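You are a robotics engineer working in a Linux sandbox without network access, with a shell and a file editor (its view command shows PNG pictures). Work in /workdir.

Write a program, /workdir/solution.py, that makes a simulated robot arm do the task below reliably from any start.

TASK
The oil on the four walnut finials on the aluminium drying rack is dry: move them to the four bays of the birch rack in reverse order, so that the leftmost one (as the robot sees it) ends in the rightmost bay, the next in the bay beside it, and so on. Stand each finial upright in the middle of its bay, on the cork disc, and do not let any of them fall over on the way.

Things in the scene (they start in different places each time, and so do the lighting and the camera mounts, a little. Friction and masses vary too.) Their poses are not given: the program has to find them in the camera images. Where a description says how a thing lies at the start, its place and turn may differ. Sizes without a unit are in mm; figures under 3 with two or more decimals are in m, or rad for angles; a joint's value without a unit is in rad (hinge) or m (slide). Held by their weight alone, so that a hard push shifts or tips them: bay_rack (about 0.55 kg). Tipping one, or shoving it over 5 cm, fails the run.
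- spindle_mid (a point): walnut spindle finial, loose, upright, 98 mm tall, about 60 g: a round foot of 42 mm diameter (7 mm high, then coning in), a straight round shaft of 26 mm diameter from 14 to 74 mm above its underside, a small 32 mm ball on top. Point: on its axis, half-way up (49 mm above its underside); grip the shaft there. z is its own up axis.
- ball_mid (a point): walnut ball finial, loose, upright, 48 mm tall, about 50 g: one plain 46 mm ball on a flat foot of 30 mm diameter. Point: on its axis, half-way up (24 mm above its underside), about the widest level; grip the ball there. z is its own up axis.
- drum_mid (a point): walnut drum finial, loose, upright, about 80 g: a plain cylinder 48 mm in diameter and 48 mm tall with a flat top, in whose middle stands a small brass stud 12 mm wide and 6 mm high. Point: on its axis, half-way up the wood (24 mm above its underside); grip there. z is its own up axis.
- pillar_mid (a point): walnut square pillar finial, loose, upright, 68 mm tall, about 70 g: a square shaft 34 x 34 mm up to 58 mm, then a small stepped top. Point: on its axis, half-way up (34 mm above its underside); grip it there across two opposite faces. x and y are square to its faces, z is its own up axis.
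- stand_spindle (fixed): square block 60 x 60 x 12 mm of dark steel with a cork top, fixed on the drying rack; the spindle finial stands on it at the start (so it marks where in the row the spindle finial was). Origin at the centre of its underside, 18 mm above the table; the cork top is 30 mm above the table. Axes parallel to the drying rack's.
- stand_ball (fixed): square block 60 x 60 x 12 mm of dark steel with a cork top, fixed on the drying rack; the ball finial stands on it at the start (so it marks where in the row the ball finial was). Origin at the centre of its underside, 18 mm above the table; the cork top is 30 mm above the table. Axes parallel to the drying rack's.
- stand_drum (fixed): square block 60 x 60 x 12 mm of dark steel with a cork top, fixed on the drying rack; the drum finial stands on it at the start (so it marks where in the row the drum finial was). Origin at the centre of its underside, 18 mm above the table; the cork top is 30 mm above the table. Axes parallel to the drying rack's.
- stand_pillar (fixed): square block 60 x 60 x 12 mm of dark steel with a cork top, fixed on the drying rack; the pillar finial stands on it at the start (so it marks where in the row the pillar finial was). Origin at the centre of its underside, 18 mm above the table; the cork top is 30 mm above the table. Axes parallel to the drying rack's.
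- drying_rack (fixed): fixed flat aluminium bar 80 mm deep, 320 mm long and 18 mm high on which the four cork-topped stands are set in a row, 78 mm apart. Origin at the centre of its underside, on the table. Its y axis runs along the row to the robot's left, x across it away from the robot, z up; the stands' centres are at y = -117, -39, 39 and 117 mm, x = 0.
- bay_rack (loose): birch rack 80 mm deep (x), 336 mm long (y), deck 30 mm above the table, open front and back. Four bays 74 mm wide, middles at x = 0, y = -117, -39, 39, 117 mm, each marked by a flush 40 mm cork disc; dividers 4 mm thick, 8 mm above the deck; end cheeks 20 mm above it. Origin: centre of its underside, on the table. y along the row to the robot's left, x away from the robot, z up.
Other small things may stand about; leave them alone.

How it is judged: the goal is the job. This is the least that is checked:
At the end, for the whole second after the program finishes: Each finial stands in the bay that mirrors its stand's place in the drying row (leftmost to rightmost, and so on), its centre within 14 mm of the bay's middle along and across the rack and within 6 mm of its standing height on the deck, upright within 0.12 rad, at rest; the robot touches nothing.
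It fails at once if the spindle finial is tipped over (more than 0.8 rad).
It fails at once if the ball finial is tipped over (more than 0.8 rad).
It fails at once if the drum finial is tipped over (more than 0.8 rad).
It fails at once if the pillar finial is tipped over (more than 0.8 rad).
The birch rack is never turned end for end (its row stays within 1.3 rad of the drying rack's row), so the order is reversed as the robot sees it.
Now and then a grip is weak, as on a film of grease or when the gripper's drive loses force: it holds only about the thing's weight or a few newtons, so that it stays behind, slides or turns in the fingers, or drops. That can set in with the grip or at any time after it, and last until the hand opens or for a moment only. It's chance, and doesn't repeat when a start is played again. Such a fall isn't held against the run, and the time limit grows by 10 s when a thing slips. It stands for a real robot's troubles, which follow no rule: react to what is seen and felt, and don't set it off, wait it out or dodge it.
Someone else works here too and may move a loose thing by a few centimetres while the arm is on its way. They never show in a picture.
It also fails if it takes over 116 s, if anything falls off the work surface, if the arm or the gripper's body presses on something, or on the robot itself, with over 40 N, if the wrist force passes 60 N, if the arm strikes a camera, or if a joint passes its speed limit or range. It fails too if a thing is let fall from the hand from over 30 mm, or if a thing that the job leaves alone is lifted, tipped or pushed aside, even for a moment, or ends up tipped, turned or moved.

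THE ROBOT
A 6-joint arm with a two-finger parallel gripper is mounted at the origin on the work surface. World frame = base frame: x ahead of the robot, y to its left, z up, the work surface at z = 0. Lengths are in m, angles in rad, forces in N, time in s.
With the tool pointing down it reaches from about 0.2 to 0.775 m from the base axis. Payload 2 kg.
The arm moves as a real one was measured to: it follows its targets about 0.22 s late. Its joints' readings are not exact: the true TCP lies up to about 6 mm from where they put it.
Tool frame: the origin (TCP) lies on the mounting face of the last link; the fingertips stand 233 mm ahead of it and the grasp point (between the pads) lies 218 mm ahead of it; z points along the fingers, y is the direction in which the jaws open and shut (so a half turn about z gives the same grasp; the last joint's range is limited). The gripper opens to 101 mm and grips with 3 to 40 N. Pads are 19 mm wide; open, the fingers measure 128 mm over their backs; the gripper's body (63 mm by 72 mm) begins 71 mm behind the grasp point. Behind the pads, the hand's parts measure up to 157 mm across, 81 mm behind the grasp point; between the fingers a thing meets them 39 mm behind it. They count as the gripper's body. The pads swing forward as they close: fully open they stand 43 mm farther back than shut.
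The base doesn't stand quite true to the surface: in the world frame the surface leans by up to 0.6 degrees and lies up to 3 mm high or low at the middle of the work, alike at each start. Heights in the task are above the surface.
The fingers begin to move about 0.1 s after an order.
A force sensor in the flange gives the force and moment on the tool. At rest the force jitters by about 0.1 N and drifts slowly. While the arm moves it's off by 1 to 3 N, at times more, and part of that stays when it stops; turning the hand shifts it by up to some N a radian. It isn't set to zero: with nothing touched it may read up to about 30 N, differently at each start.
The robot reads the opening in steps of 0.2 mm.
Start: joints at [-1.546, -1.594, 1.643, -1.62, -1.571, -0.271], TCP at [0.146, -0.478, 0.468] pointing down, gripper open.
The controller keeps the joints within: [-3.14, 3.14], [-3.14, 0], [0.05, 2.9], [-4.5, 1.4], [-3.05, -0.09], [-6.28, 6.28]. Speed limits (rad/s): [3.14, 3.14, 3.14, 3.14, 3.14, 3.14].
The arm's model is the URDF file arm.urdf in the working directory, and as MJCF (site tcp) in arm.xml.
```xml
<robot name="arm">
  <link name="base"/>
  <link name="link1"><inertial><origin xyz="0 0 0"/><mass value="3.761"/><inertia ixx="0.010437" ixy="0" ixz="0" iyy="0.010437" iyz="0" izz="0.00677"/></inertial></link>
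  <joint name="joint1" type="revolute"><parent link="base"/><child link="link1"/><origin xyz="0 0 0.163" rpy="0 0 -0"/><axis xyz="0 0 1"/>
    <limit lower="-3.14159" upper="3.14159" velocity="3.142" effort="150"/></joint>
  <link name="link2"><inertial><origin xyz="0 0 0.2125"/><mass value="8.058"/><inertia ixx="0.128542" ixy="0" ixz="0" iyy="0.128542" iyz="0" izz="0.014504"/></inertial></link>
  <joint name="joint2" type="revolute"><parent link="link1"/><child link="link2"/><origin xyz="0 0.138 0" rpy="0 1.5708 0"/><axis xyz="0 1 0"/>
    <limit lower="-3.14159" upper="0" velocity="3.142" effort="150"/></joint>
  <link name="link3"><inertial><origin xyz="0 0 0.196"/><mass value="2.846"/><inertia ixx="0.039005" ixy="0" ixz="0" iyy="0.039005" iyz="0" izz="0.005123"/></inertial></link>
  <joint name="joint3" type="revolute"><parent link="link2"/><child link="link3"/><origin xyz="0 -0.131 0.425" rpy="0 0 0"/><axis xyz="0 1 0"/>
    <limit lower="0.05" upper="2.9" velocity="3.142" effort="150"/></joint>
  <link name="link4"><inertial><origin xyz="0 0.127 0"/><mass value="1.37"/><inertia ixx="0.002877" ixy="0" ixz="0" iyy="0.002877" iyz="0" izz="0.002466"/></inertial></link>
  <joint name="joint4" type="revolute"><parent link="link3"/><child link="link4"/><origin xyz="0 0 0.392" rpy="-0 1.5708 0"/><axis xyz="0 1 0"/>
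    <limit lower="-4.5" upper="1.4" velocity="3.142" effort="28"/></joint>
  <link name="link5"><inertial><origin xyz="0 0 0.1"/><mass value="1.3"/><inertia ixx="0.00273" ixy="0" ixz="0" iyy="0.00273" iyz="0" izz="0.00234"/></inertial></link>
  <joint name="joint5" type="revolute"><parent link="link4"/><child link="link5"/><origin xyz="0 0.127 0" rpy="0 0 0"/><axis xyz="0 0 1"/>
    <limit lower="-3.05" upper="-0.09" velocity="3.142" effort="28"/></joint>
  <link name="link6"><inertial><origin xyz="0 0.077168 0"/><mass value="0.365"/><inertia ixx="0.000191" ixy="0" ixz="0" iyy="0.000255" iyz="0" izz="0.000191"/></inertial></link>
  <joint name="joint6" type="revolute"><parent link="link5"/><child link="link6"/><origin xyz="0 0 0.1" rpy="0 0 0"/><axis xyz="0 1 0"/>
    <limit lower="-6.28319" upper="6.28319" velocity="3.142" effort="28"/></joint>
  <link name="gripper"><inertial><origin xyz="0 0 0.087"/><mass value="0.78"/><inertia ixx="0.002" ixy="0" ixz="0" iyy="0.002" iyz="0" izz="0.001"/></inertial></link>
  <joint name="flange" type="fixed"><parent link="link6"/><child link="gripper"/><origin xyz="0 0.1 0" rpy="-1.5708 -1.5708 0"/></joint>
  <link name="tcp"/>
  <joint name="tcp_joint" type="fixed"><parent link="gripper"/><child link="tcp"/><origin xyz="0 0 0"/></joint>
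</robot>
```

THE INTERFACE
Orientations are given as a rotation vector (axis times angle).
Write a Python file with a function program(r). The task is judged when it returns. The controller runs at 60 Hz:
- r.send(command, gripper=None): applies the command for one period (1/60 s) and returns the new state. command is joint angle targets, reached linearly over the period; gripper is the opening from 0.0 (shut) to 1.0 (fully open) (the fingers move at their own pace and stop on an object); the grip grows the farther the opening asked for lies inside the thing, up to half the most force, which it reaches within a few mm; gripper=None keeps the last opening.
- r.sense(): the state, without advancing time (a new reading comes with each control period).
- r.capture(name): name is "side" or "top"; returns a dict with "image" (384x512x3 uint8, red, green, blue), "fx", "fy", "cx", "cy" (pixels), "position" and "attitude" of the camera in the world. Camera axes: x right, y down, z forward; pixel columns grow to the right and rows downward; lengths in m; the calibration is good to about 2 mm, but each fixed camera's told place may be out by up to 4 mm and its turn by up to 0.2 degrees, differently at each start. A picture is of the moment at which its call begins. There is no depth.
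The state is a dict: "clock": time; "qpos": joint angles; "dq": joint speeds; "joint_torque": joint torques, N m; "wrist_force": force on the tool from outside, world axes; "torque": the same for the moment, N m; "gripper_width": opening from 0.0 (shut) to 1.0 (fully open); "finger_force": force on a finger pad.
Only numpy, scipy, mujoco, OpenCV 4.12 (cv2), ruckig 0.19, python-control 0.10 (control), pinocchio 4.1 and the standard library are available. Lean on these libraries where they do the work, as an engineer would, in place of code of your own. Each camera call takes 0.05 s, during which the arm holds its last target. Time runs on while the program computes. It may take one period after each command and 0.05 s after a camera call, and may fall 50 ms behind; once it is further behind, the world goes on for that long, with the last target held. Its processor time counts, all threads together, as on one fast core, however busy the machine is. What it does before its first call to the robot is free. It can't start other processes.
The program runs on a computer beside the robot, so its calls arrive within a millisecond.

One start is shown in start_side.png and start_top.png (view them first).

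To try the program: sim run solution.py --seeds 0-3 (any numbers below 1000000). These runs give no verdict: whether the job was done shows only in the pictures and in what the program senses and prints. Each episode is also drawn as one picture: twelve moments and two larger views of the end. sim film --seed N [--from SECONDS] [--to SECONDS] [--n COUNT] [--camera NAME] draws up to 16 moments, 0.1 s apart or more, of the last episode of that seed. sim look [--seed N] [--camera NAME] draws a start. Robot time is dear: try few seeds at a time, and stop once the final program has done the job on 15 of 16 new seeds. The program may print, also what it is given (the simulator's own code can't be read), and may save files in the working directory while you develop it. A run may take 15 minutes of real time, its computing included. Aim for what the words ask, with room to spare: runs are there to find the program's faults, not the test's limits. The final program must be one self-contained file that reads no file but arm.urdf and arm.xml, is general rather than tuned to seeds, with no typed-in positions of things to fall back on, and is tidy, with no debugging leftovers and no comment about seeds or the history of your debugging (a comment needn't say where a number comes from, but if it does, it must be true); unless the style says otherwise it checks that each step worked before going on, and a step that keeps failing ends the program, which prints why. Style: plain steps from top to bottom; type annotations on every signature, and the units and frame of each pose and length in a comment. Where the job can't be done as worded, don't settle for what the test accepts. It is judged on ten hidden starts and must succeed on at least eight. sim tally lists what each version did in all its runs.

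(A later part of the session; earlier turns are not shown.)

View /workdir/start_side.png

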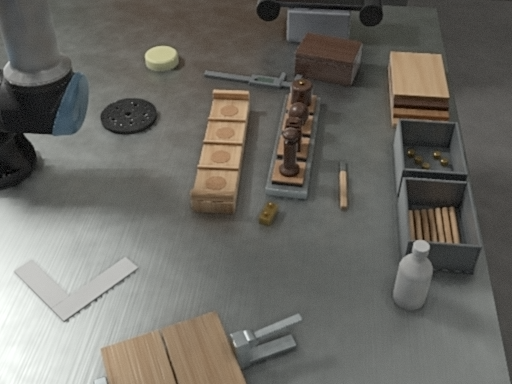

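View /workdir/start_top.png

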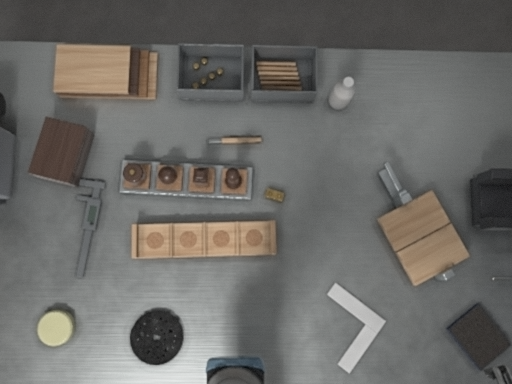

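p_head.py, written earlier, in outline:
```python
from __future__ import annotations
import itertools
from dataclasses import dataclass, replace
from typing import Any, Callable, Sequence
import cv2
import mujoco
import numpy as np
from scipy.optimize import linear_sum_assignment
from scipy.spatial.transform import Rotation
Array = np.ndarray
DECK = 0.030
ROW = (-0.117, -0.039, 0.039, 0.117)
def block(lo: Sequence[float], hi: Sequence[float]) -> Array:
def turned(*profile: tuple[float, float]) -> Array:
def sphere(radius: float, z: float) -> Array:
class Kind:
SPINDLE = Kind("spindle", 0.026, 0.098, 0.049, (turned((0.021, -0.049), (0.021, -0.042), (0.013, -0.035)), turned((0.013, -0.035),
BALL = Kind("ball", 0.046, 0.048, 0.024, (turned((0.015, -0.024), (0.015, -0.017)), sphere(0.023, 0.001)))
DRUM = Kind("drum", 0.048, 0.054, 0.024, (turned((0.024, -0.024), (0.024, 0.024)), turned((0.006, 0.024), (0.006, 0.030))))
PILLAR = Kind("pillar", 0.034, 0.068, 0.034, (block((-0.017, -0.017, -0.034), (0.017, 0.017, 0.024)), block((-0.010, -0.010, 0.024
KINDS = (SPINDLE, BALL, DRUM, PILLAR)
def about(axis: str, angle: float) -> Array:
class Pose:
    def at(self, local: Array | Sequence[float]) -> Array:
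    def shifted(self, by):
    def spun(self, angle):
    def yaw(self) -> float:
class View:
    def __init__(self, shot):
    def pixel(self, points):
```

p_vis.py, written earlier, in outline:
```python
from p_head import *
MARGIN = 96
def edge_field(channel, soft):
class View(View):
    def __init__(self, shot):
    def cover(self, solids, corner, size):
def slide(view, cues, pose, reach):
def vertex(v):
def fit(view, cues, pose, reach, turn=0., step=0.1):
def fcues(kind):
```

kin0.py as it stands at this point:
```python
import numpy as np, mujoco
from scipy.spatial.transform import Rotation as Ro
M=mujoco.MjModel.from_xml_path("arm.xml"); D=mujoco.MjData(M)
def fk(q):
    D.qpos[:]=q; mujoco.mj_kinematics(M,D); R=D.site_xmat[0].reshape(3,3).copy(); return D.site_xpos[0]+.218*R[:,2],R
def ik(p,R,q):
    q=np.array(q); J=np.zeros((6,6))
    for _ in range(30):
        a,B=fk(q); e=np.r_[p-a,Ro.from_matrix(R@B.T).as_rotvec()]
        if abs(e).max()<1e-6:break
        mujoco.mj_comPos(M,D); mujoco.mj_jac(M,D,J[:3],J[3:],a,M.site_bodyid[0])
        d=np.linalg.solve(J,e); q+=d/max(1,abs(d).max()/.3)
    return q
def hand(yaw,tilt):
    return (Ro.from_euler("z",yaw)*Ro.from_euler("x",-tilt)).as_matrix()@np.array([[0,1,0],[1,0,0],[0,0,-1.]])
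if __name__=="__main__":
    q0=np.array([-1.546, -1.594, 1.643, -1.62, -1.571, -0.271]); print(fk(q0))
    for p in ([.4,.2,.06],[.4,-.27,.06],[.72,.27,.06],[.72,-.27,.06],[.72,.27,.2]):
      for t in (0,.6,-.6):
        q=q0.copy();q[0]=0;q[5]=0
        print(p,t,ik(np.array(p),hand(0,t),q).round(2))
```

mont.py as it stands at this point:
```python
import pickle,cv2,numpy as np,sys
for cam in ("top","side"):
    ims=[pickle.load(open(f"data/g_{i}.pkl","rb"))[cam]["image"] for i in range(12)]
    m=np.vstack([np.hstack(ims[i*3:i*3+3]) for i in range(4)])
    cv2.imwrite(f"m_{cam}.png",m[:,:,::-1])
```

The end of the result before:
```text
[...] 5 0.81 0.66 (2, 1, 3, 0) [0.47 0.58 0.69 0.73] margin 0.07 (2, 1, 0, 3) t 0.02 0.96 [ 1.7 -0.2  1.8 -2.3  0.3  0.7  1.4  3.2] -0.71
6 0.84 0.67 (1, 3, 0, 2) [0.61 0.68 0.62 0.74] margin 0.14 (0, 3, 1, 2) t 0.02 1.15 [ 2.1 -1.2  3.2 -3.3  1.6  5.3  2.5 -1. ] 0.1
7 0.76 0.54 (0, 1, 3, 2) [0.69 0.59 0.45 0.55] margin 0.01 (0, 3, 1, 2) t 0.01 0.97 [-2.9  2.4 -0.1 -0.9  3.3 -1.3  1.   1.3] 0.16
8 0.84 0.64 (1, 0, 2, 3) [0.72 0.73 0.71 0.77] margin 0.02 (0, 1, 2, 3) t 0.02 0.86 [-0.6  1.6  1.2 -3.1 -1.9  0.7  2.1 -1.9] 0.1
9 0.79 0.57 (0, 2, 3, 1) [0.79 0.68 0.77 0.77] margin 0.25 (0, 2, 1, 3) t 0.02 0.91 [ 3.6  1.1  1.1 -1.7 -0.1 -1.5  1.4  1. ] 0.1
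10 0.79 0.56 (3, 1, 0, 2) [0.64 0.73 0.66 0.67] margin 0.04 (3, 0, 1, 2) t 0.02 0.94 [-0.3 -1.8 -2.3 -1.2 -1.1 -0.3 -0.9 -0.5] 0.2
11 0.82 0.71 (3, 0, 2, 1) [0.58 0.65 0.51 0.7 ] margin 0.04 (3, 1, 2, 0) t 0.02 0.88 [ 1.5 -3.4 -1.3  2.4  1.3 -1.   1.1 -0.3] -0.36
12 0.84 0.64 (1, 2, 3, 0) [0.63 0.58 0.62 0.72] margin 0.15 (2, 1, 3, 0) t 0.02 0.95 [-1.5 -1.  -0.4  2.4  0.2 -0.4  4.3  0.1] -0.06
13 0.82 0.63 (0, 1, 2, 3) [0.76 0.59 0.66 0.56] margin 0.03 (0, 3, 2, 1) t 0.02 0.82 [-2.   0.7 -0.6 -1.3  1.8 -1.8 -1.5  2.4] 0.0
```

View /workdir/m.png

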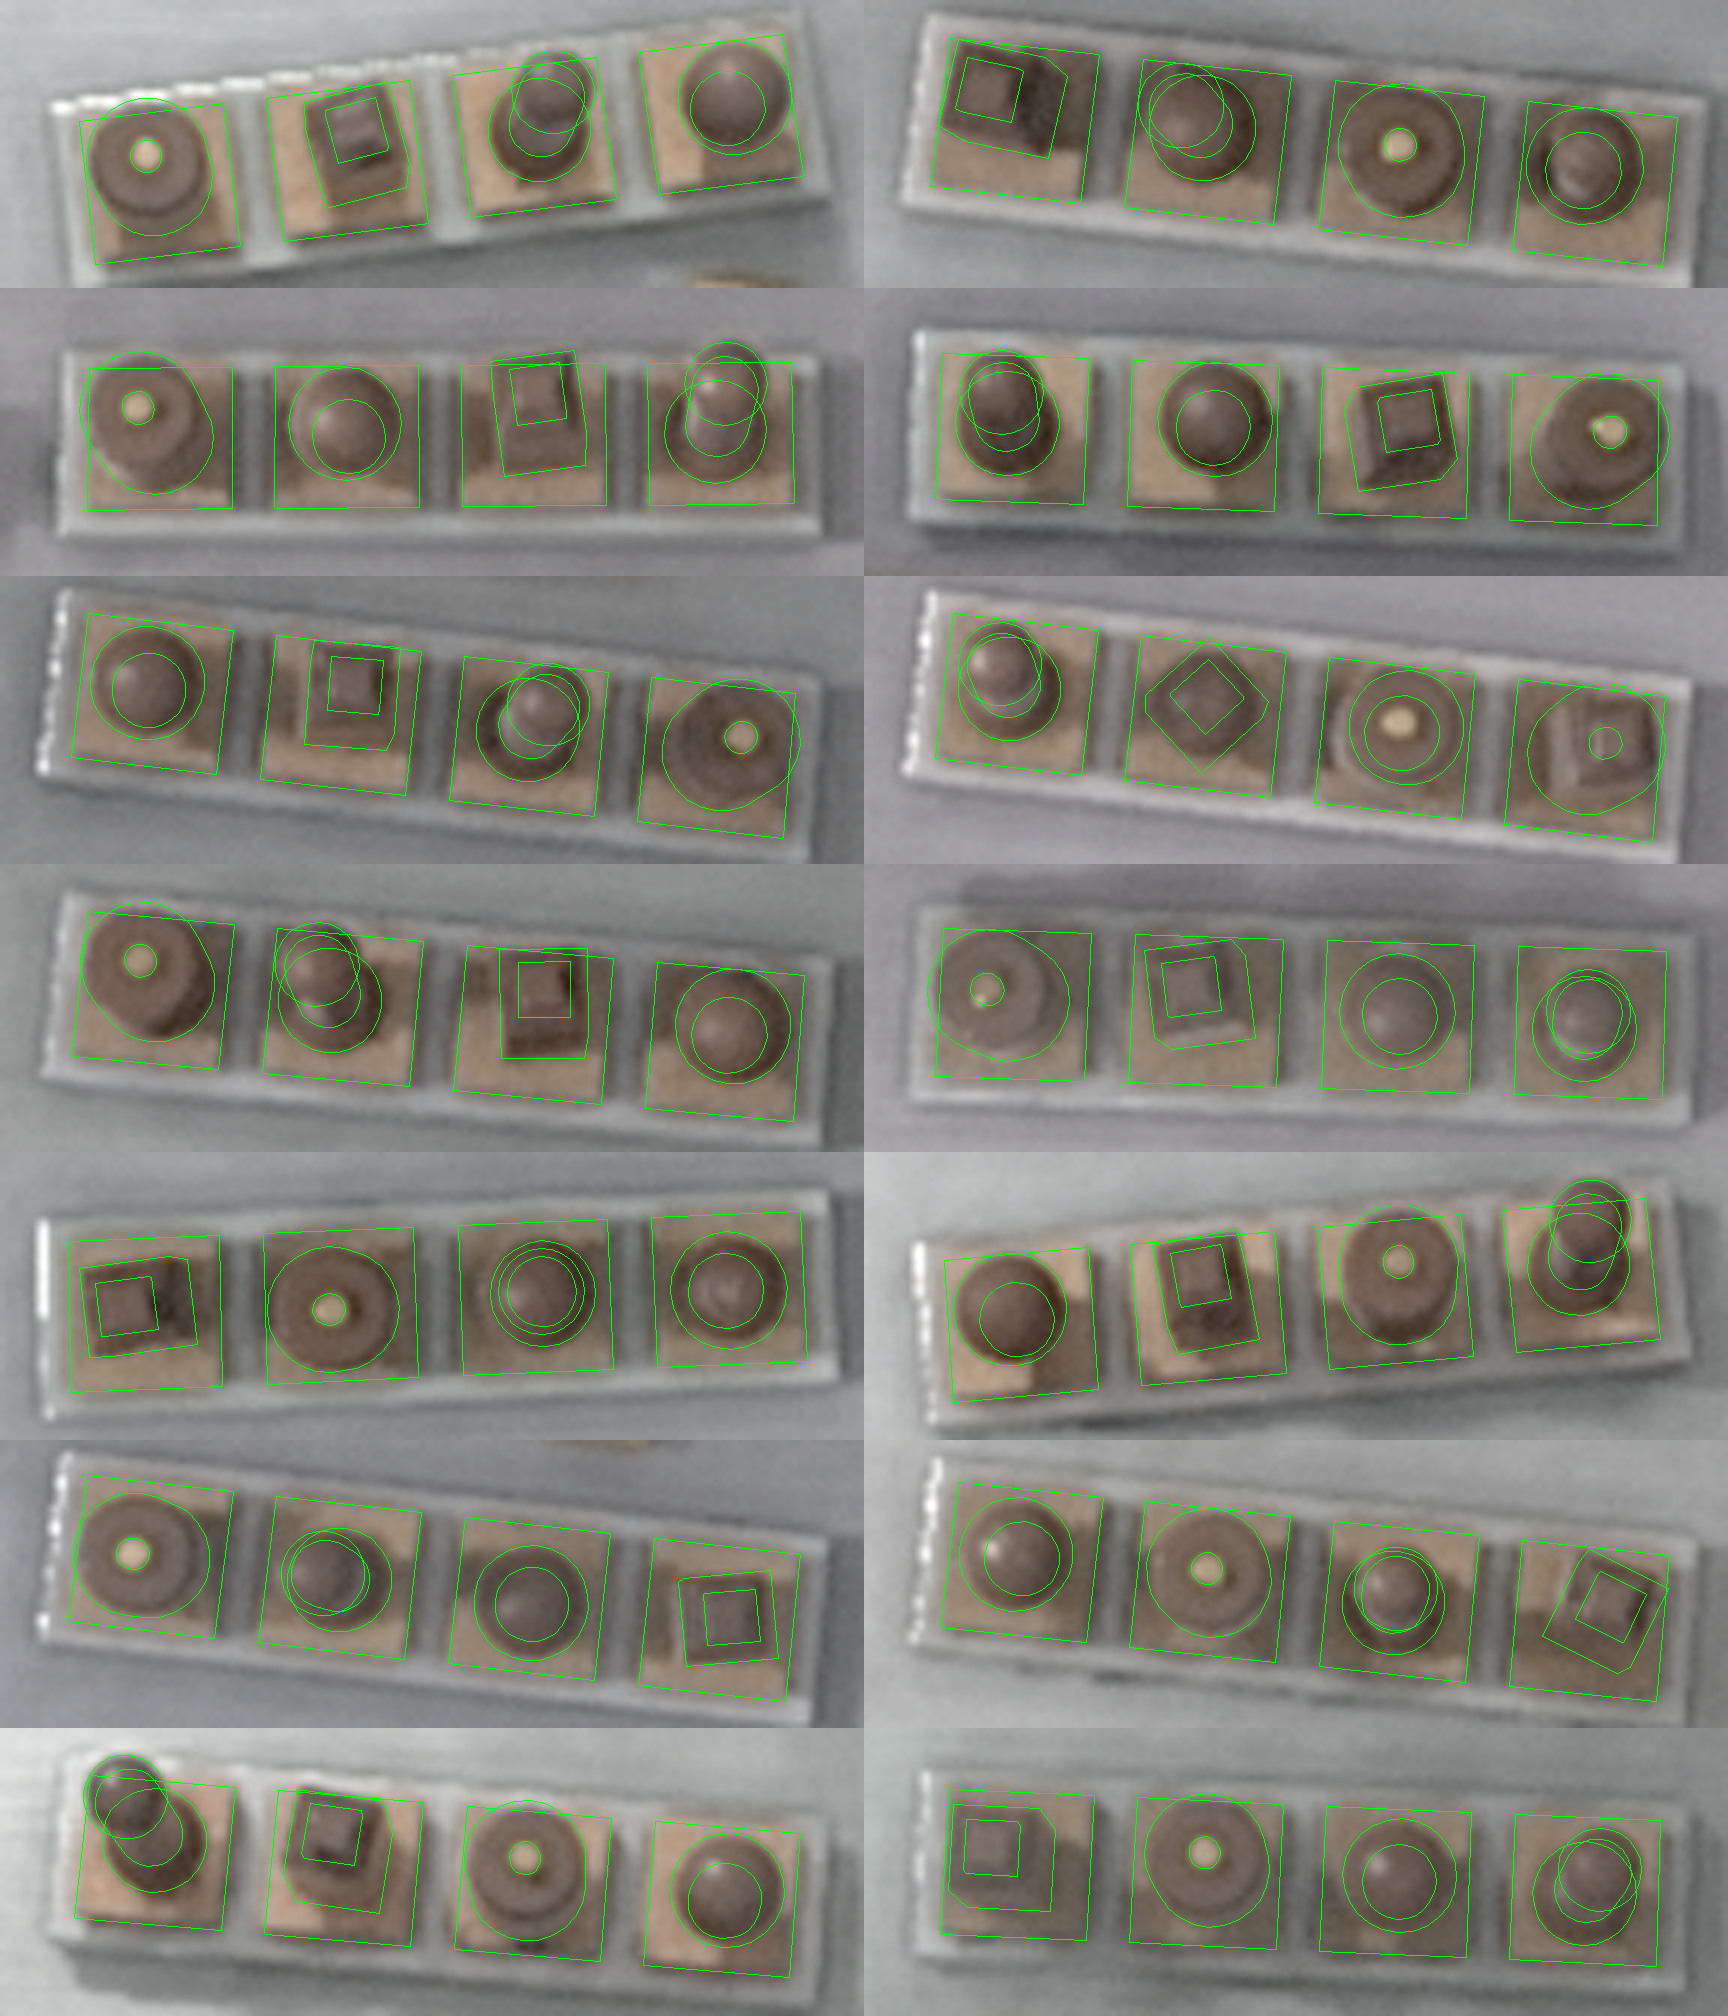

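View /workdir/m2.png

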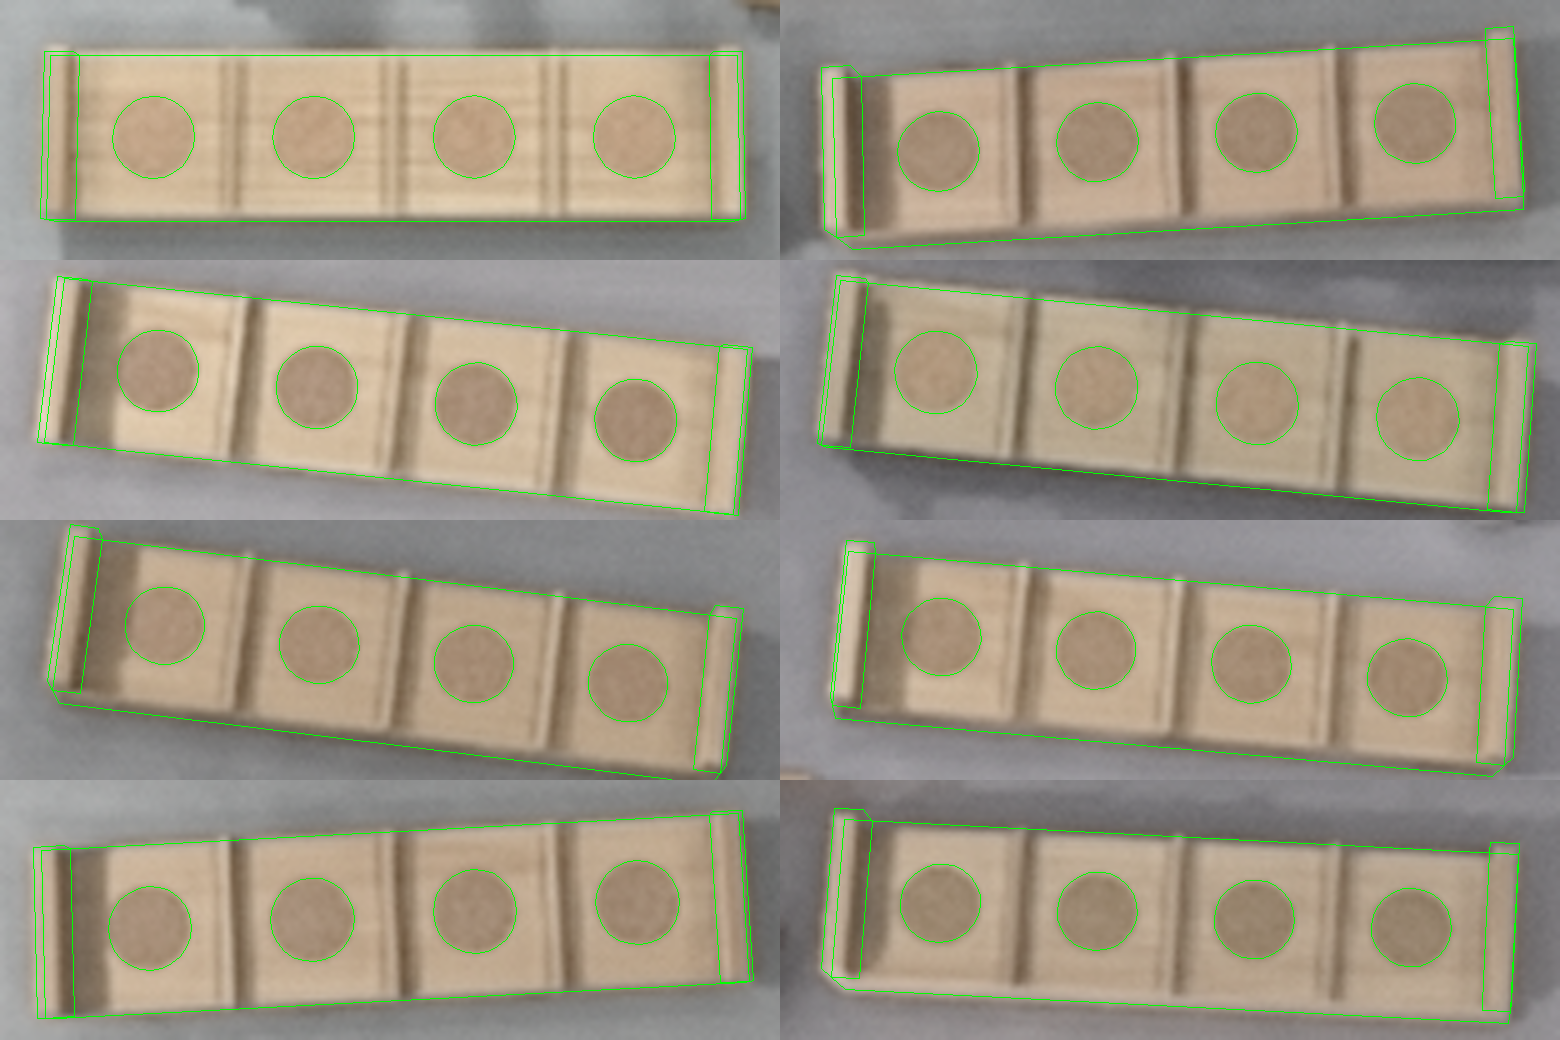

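```bash
cd /workdir; cat > p_vis2.py <<'E'
from p_head import *
from p_vis import STANDS,BIRCH,DISCS,DRYC,BAYC,draw,vertex
def gradient(c):
    return np.dstack([cv2.Sobel(c, cv2.CV_32F, 1, 0, scale=1 / 8), cv2.Sobel(c, cv2.CV_32F, 0, 1, scale=1 / 8)])
def edge_field(channel, soft):
    g = gradient(channel)
    return g / np.sqrt(g[..., :1] ** 2 + g[..., 1:] ** 2 + soft**2)
def unsigned(g):
    x,y=g[...,0],g[...,1]
    return np.dstack([x*x-y*y,2*x*y])
class View(View):
    def __init__(self, shot):
        super().__init__(shot)
        raw=np.log(shot["image"].astype(np.float32).mean(2)+4)
        self.edges={"light":edge_field(raw,.08),"line":unsigned(edge_field(raw,.05)),"red":edge_field(self.red,.02),"hue":edge_field(cv2.GaussianBlur(self.red-self.yellow,(0,0),.7),.015)}
    def cover(self, solids, corner, size):
        fine = np.zeros((size[1] * 4, size[0] * 4), np.uint8)
        for solid in solids:
            outline = cv2.convexHull((((self.pixel(solid) - corner) * 4 + 1.5) * 16).astype(np.int32))
            cv2.fillConvexPoly(fine, outline, 255, cv2.LINE_8, 4)
        return cv2.resize(fine, tuple(size), interpolation=cv2.INTER_AREA).astype(np.float32) / 255

def slide(view, cues, pose, reach):
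    uv = view.pixel(pose.at(np.vstack([s for _, _, ss in cues for s in ss])))
    corner = np.floor(uv.min(0)).astype(int) - 3
    size = np.ceil(uv.max(0)).astype(int) + 4 - corner
    n = max(1, int(np.ceil(reach * view.focal[0] / np.linalg.norm(view.eye - pose.p))))
    total = 0
    for name, weight, solids in cues:
        solids=[pose.at(s) for s in solids]
        if name=="line":
            normals=np.zeros((size[1],size[0],2),np.float32)
            for s in sorted(solids,key=lambda s:-np.linalg.norm(s.mean(0)-view.eye)):
                m=view.cover([s],corner,size); g=gradient(m)
                normals=normals*(1-cv2.dilate(m,None))[...,None]+unsigned(g)
        else:
            normals = gradient(view.cover(solids, corner, size))
        x,y=corner-n
        window = view.edges[name][y:y+size[1]+2*n,x:x+size[0]+2*n]
        total = total + weight * cv2.matchTemplate(window, normals, cv2.TM_CCORR) / np.linalg.norm(normals, axis=2).sum()
    row, col = np.array(np.unravel_index(np.argmax(total), total.shape)).clip(1, 2 * n - 1)
    step = np.array([col - n + vertex(total[row, col - 1 : col + 2]), row - n + vertex(total[row - 1 : row + 2, col])])
    return float(total.max()), Pose(view.point(view.pixel(pose.p) + step, pose.p[2]), pose.R)
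import p_vis; p_vis.slide=slide; fit=p_vis.fit
def fcues(kind):
    c=[("light",-.3,kind.parts),("hue",.3,kind.parts),("line",.4,kind.parts)]
    if kind is DRUM: c=[("light",-.2,kind.parts),("hue",.2,kind.parts),("line",.3,kind.parts),("hue",-.3,kind.parts[1:])]
    return c
E
cat > t3.py <<'E'
from p_vis2 import *
import pickle, vis0,time,os
GT=[(1,0,3,2),(0,2,1,3),(0,3,1,2),(2,3,1,0),(2,0,3,1),(3,2,1,0),(1,3,0,2),(0,1,3,2),(0,1,2,3),(0,2,3,1),(3,1,0,2),(3,0,2,1),(1,2,3,0),(0,1,2,3)]
rows=[];rows2=[]
np.set_printoptions(precision=2,suppress=True,linewidth=150)
for i in range(14):
    G=pickle.load(open(f"data/g_{i}.pkl","rb"));c=G["top"]; 
    d=vis0.find(c,"dry")
    v=View(c);sv=View(G["side"])
    sd,D=fit(v,DRYC,Pose(np.array([d[1],d[2],.03]),about("z",d[3])),.008,.06,.02)
    F=[[fit(v,fcues(k),Pose(D.at([0,y,k.mid]),D.R),.012,.8 if k is PILLAR else 0,.13) for k in KINDS] for y in ROW]
    S=np.array([[f[0] for f in r] for r in F])
    res=[]
    for p in itertools.permutations(range(4)):
        sol=[F[j][p[j]][1].at(s)-D.p for j in range(4) for s in KINDS[p[j]].parts]
        P=Pose(D.p,np.eye(3))
        res.append((sum(S[j,p[j]] for j in range(4)),)+tuple(slide(sv,[(n,w,sol)],P,.014)[0] for n,w in (("line",1),("light",-1),("red",1),("hue",1)))+(slide(sv,[("line",.6,sol),("light",-.2,sol),("hue",.2,sol)],P,.014)[0],))
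        if p==GT[i]: g=len(res)-1; PP=slide(sv,[("line",.6,sol),("light",-.2,sol),("hue",.2,sol)],P,.014)[1]; rows2.append(draw(sv,G["side"]["image"],[(PP,sol)],D.p+[0,0,.02],(45,80),4))
    res=np.array(res); res=np.c_[res,res[:,0]+3*res[:,-1]]; p=GT[i]
    print(i,S[range(4),p],"margins",res[g]-np.delete(res,g,0).max(0),res[g,-2].round(2),round(F[p.index(3)][3][1].yaw-D.yaw,2))
cv2.imwrite("m2.png",np.vstack([np.hstack(rows2[i:i+5]) for i in (0,5)]))
E
python3 t3.py
```

View /workdir/m2.png

```text
0 [0.72 0.67 0.56 0.68] margins [ 0.27  0.1   0.06 -0.08  0.04  0.09  0.54] 0.45 0.2
1 [0.64 0.64 0.64 0.66] margins [ 0.03  0.13  0.13  0.05 -0.    0.11  0.56] 0.52 -0.13
2 [0.6  0.53 0.59 0.67] margins [ 0.3   0.07 -0.02 -0.05  0.04  0.08  0.57] 0.46 0.13
3 [0.69 0.64 0.74 0.62] margins [ 0.17  0.13  0.13  0.11 -0.01  0.12  0.74] 0.5 0.2
4 [0.7  0.69 0.5  0.71] margins [0.18 0.13 0.12 0.03 0.05 0.1  0.67] 0.49 0.07
5 [0.45 0.56 0.68 0.68] margins [ 0.03  0.08  0.08 -0.12  0.06  0.07  0.5 ] 0.45 0.13
6 [0.68 0.61 0.55 0.78] margins [ 0.22  0.06  0.08 -0.02 -0.03  0.05  0.38] 0.28 0.16
7 [0.63 0.51 0.39 0.58] margins [ 0.    0.07 -0.   -0.02  0.08  0.07  0.27] 0.42 0.26
8 [0.71 0.66 0.71 0.66] margins [ 0.06  0.08  0.14 -0.11 -0.04  0.08  0.5 ] 0.36 0.13
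9 [0.69 0.71 0.72 0.77] margins [ 0.34  0.15  0.16 -0.04  0.03  0.14  0.76] 0.49 0.1
10 [0.59 0.69 0.62 0.7 ] margins [ 0.08  0.09  0.06 -0.06  0.    0.06  0.51] 0.34 0.2
11 [0.46 0.64 0.57 0.65] margins [ 0.1   0.14  0.1  -0.06  0.05  0.12  0.63] 0.44 -0.26
12 [0.64 0.62 0.53 0.68] margins [ 0.17  0.08  0.05 -0.03  0.02  0.07  0.46] 0.41 -0.07
13 [0.68 0.54 0.66 0.49] margins [0.03 0.06 0.05 0.07 0.   0.05 0.31] 0.46 0.0
```

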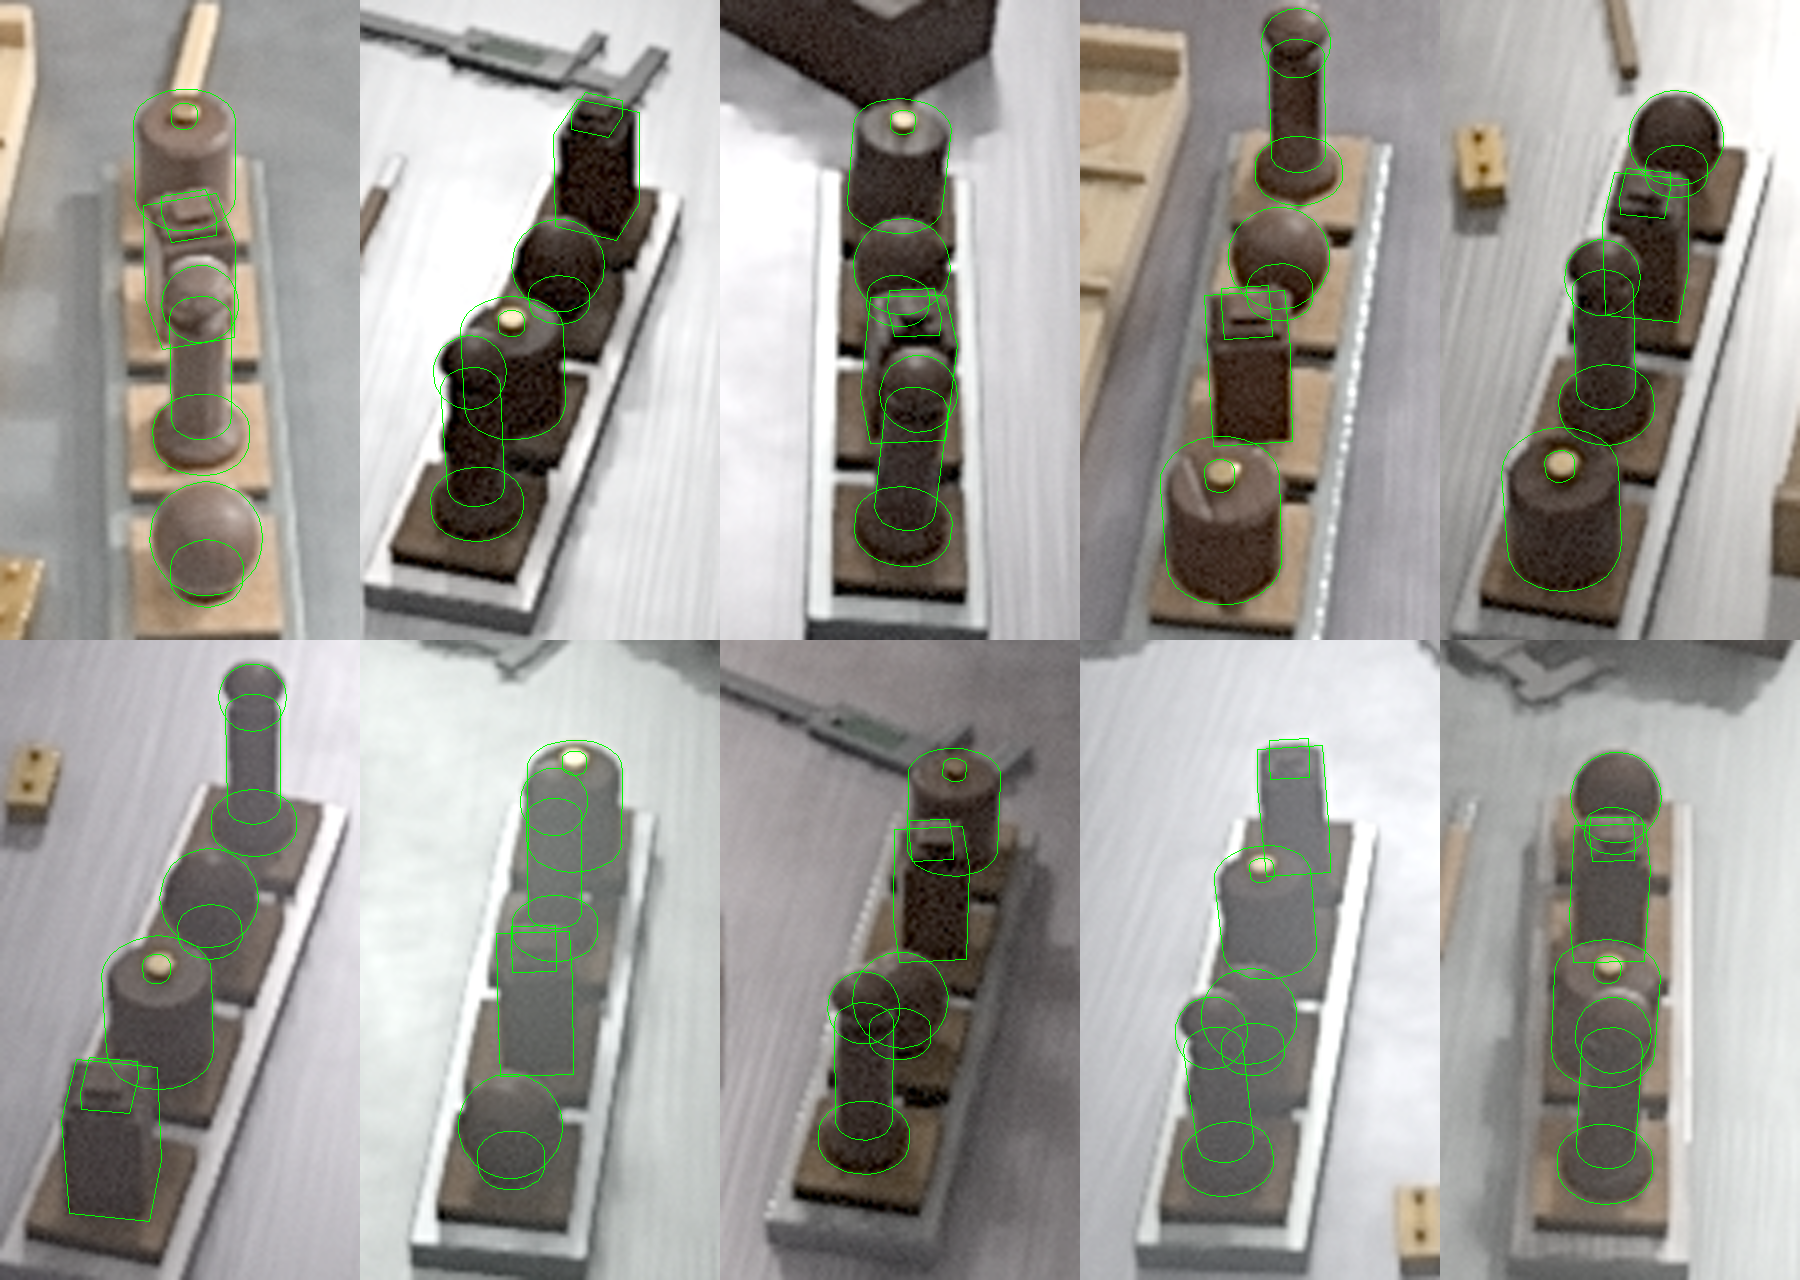

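```bash
cd /workdir; cat > t4.py <<'E'
from p_vis2 import *
import pickle
from kin0 import fk
def setback(w): return .055-np.sqrt(.055**2-(w/2+.0032)**2)
def hand(w):
    s=setback(w);h=w/2
    pad=block((-.0095,h,-s-.015),(.0095,h+.013,-s+.015))
    kn=block((-.013,h+.007,-s-.045),(.013,h+.028,-s-.033))
    f=[pad,np.vstack([pad[::2],kn]),np.vstack([kn,block((-.013,0,-.085),(.013,.026,-.075))])]
    return f+[a*(1,-1,1) for a in f]+[block((-.018,-.036,-.16),(.018,.036,-.071)),block((-.0315,-.036,-.218),(.0315,.036,-.15))]
log,pics=pickle.load(open("data/ex1.pkl","rb"))
rows=[]
for n,s,t,sd in pics:
    P=Pose(*fk(s["qpos"])); row=[]; H=hand(s["gripper_width"]*.101)
    for c in (t,sd):
        v=View(c); sc,Q=fit(v,[("light",-.5,[H[0],H[1],H[3],H[4]]),("line",.5,[H[0],H[3]])],P,.015); print(n,round(sc,2),((Q.p-P.p)*1e3).round(1))
        row.append(draw(v,c["image"],[(Q,H)],P.at([0,0,-.06]),(56,56),4))
    rows.append(np.hstack(row))
cv2.imwrite("m.png",np.vstack([np.hstack(rows[i:i+2]) for i in (0,2,4)]))
for i,(a,b) in {0:((365,93),(404,283)),5:((379,101),(400,291))}.items():
    G=pickle.load(open(f"data/g_{i}.pkl","rb")); T,S=View(G["top"]),View(G["side"])
    z=min(np.arange(0,.3,.002),key=lambda z:np.linalg.norm(T.point(np.array(a),z)-S.point(np.array(b),z))); print("bottle",T.point(np.array(a),z))
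E
python3 t4.py
```

View /workdir/m.png

```text
([0.456, 0.115, 0.1], 0.75) 0.19 [  0.3 -17.1  -0. ]
([0.456, 0.115, 0.1], 0.75) 0.61 [-4.1 -1.2  0. ]
([0.456, 0.115, 0.1], 0.26) 0.51 [-0.1  0.8 -0. ]
([0.456, 0.115, 0.1], 0.26) 0.62 [-3.8 -1.9  0. ]
([0.456, -0.119, 0.1], 0.75) 0.4 [-0.3  1.9  0. ]
([0.456, -0.119, 0.1], 0.75) 0.52 [-2.6 -0.9  0. ]
([0.456, -0.119, 0.1], 0.26) 0.46 [0.5 3.9 0. ]
([0.456, -0.119, 0.1], 0.26) 0.61 [-3.4 -0.5  0. ]
up 0.13 [-9.6 10.7 -0. ]
up 0.6 [-2.8 -1.6 -0. ]
up2 0.15 [14.2 10.6  0. ]
up2 0.47 [-3.3  1.1  0. ]
bottle [ 0.7927357  -0.28287876  0.114     ]
bottle [ 0.78177641 -0.30046163  0.124     ]
```

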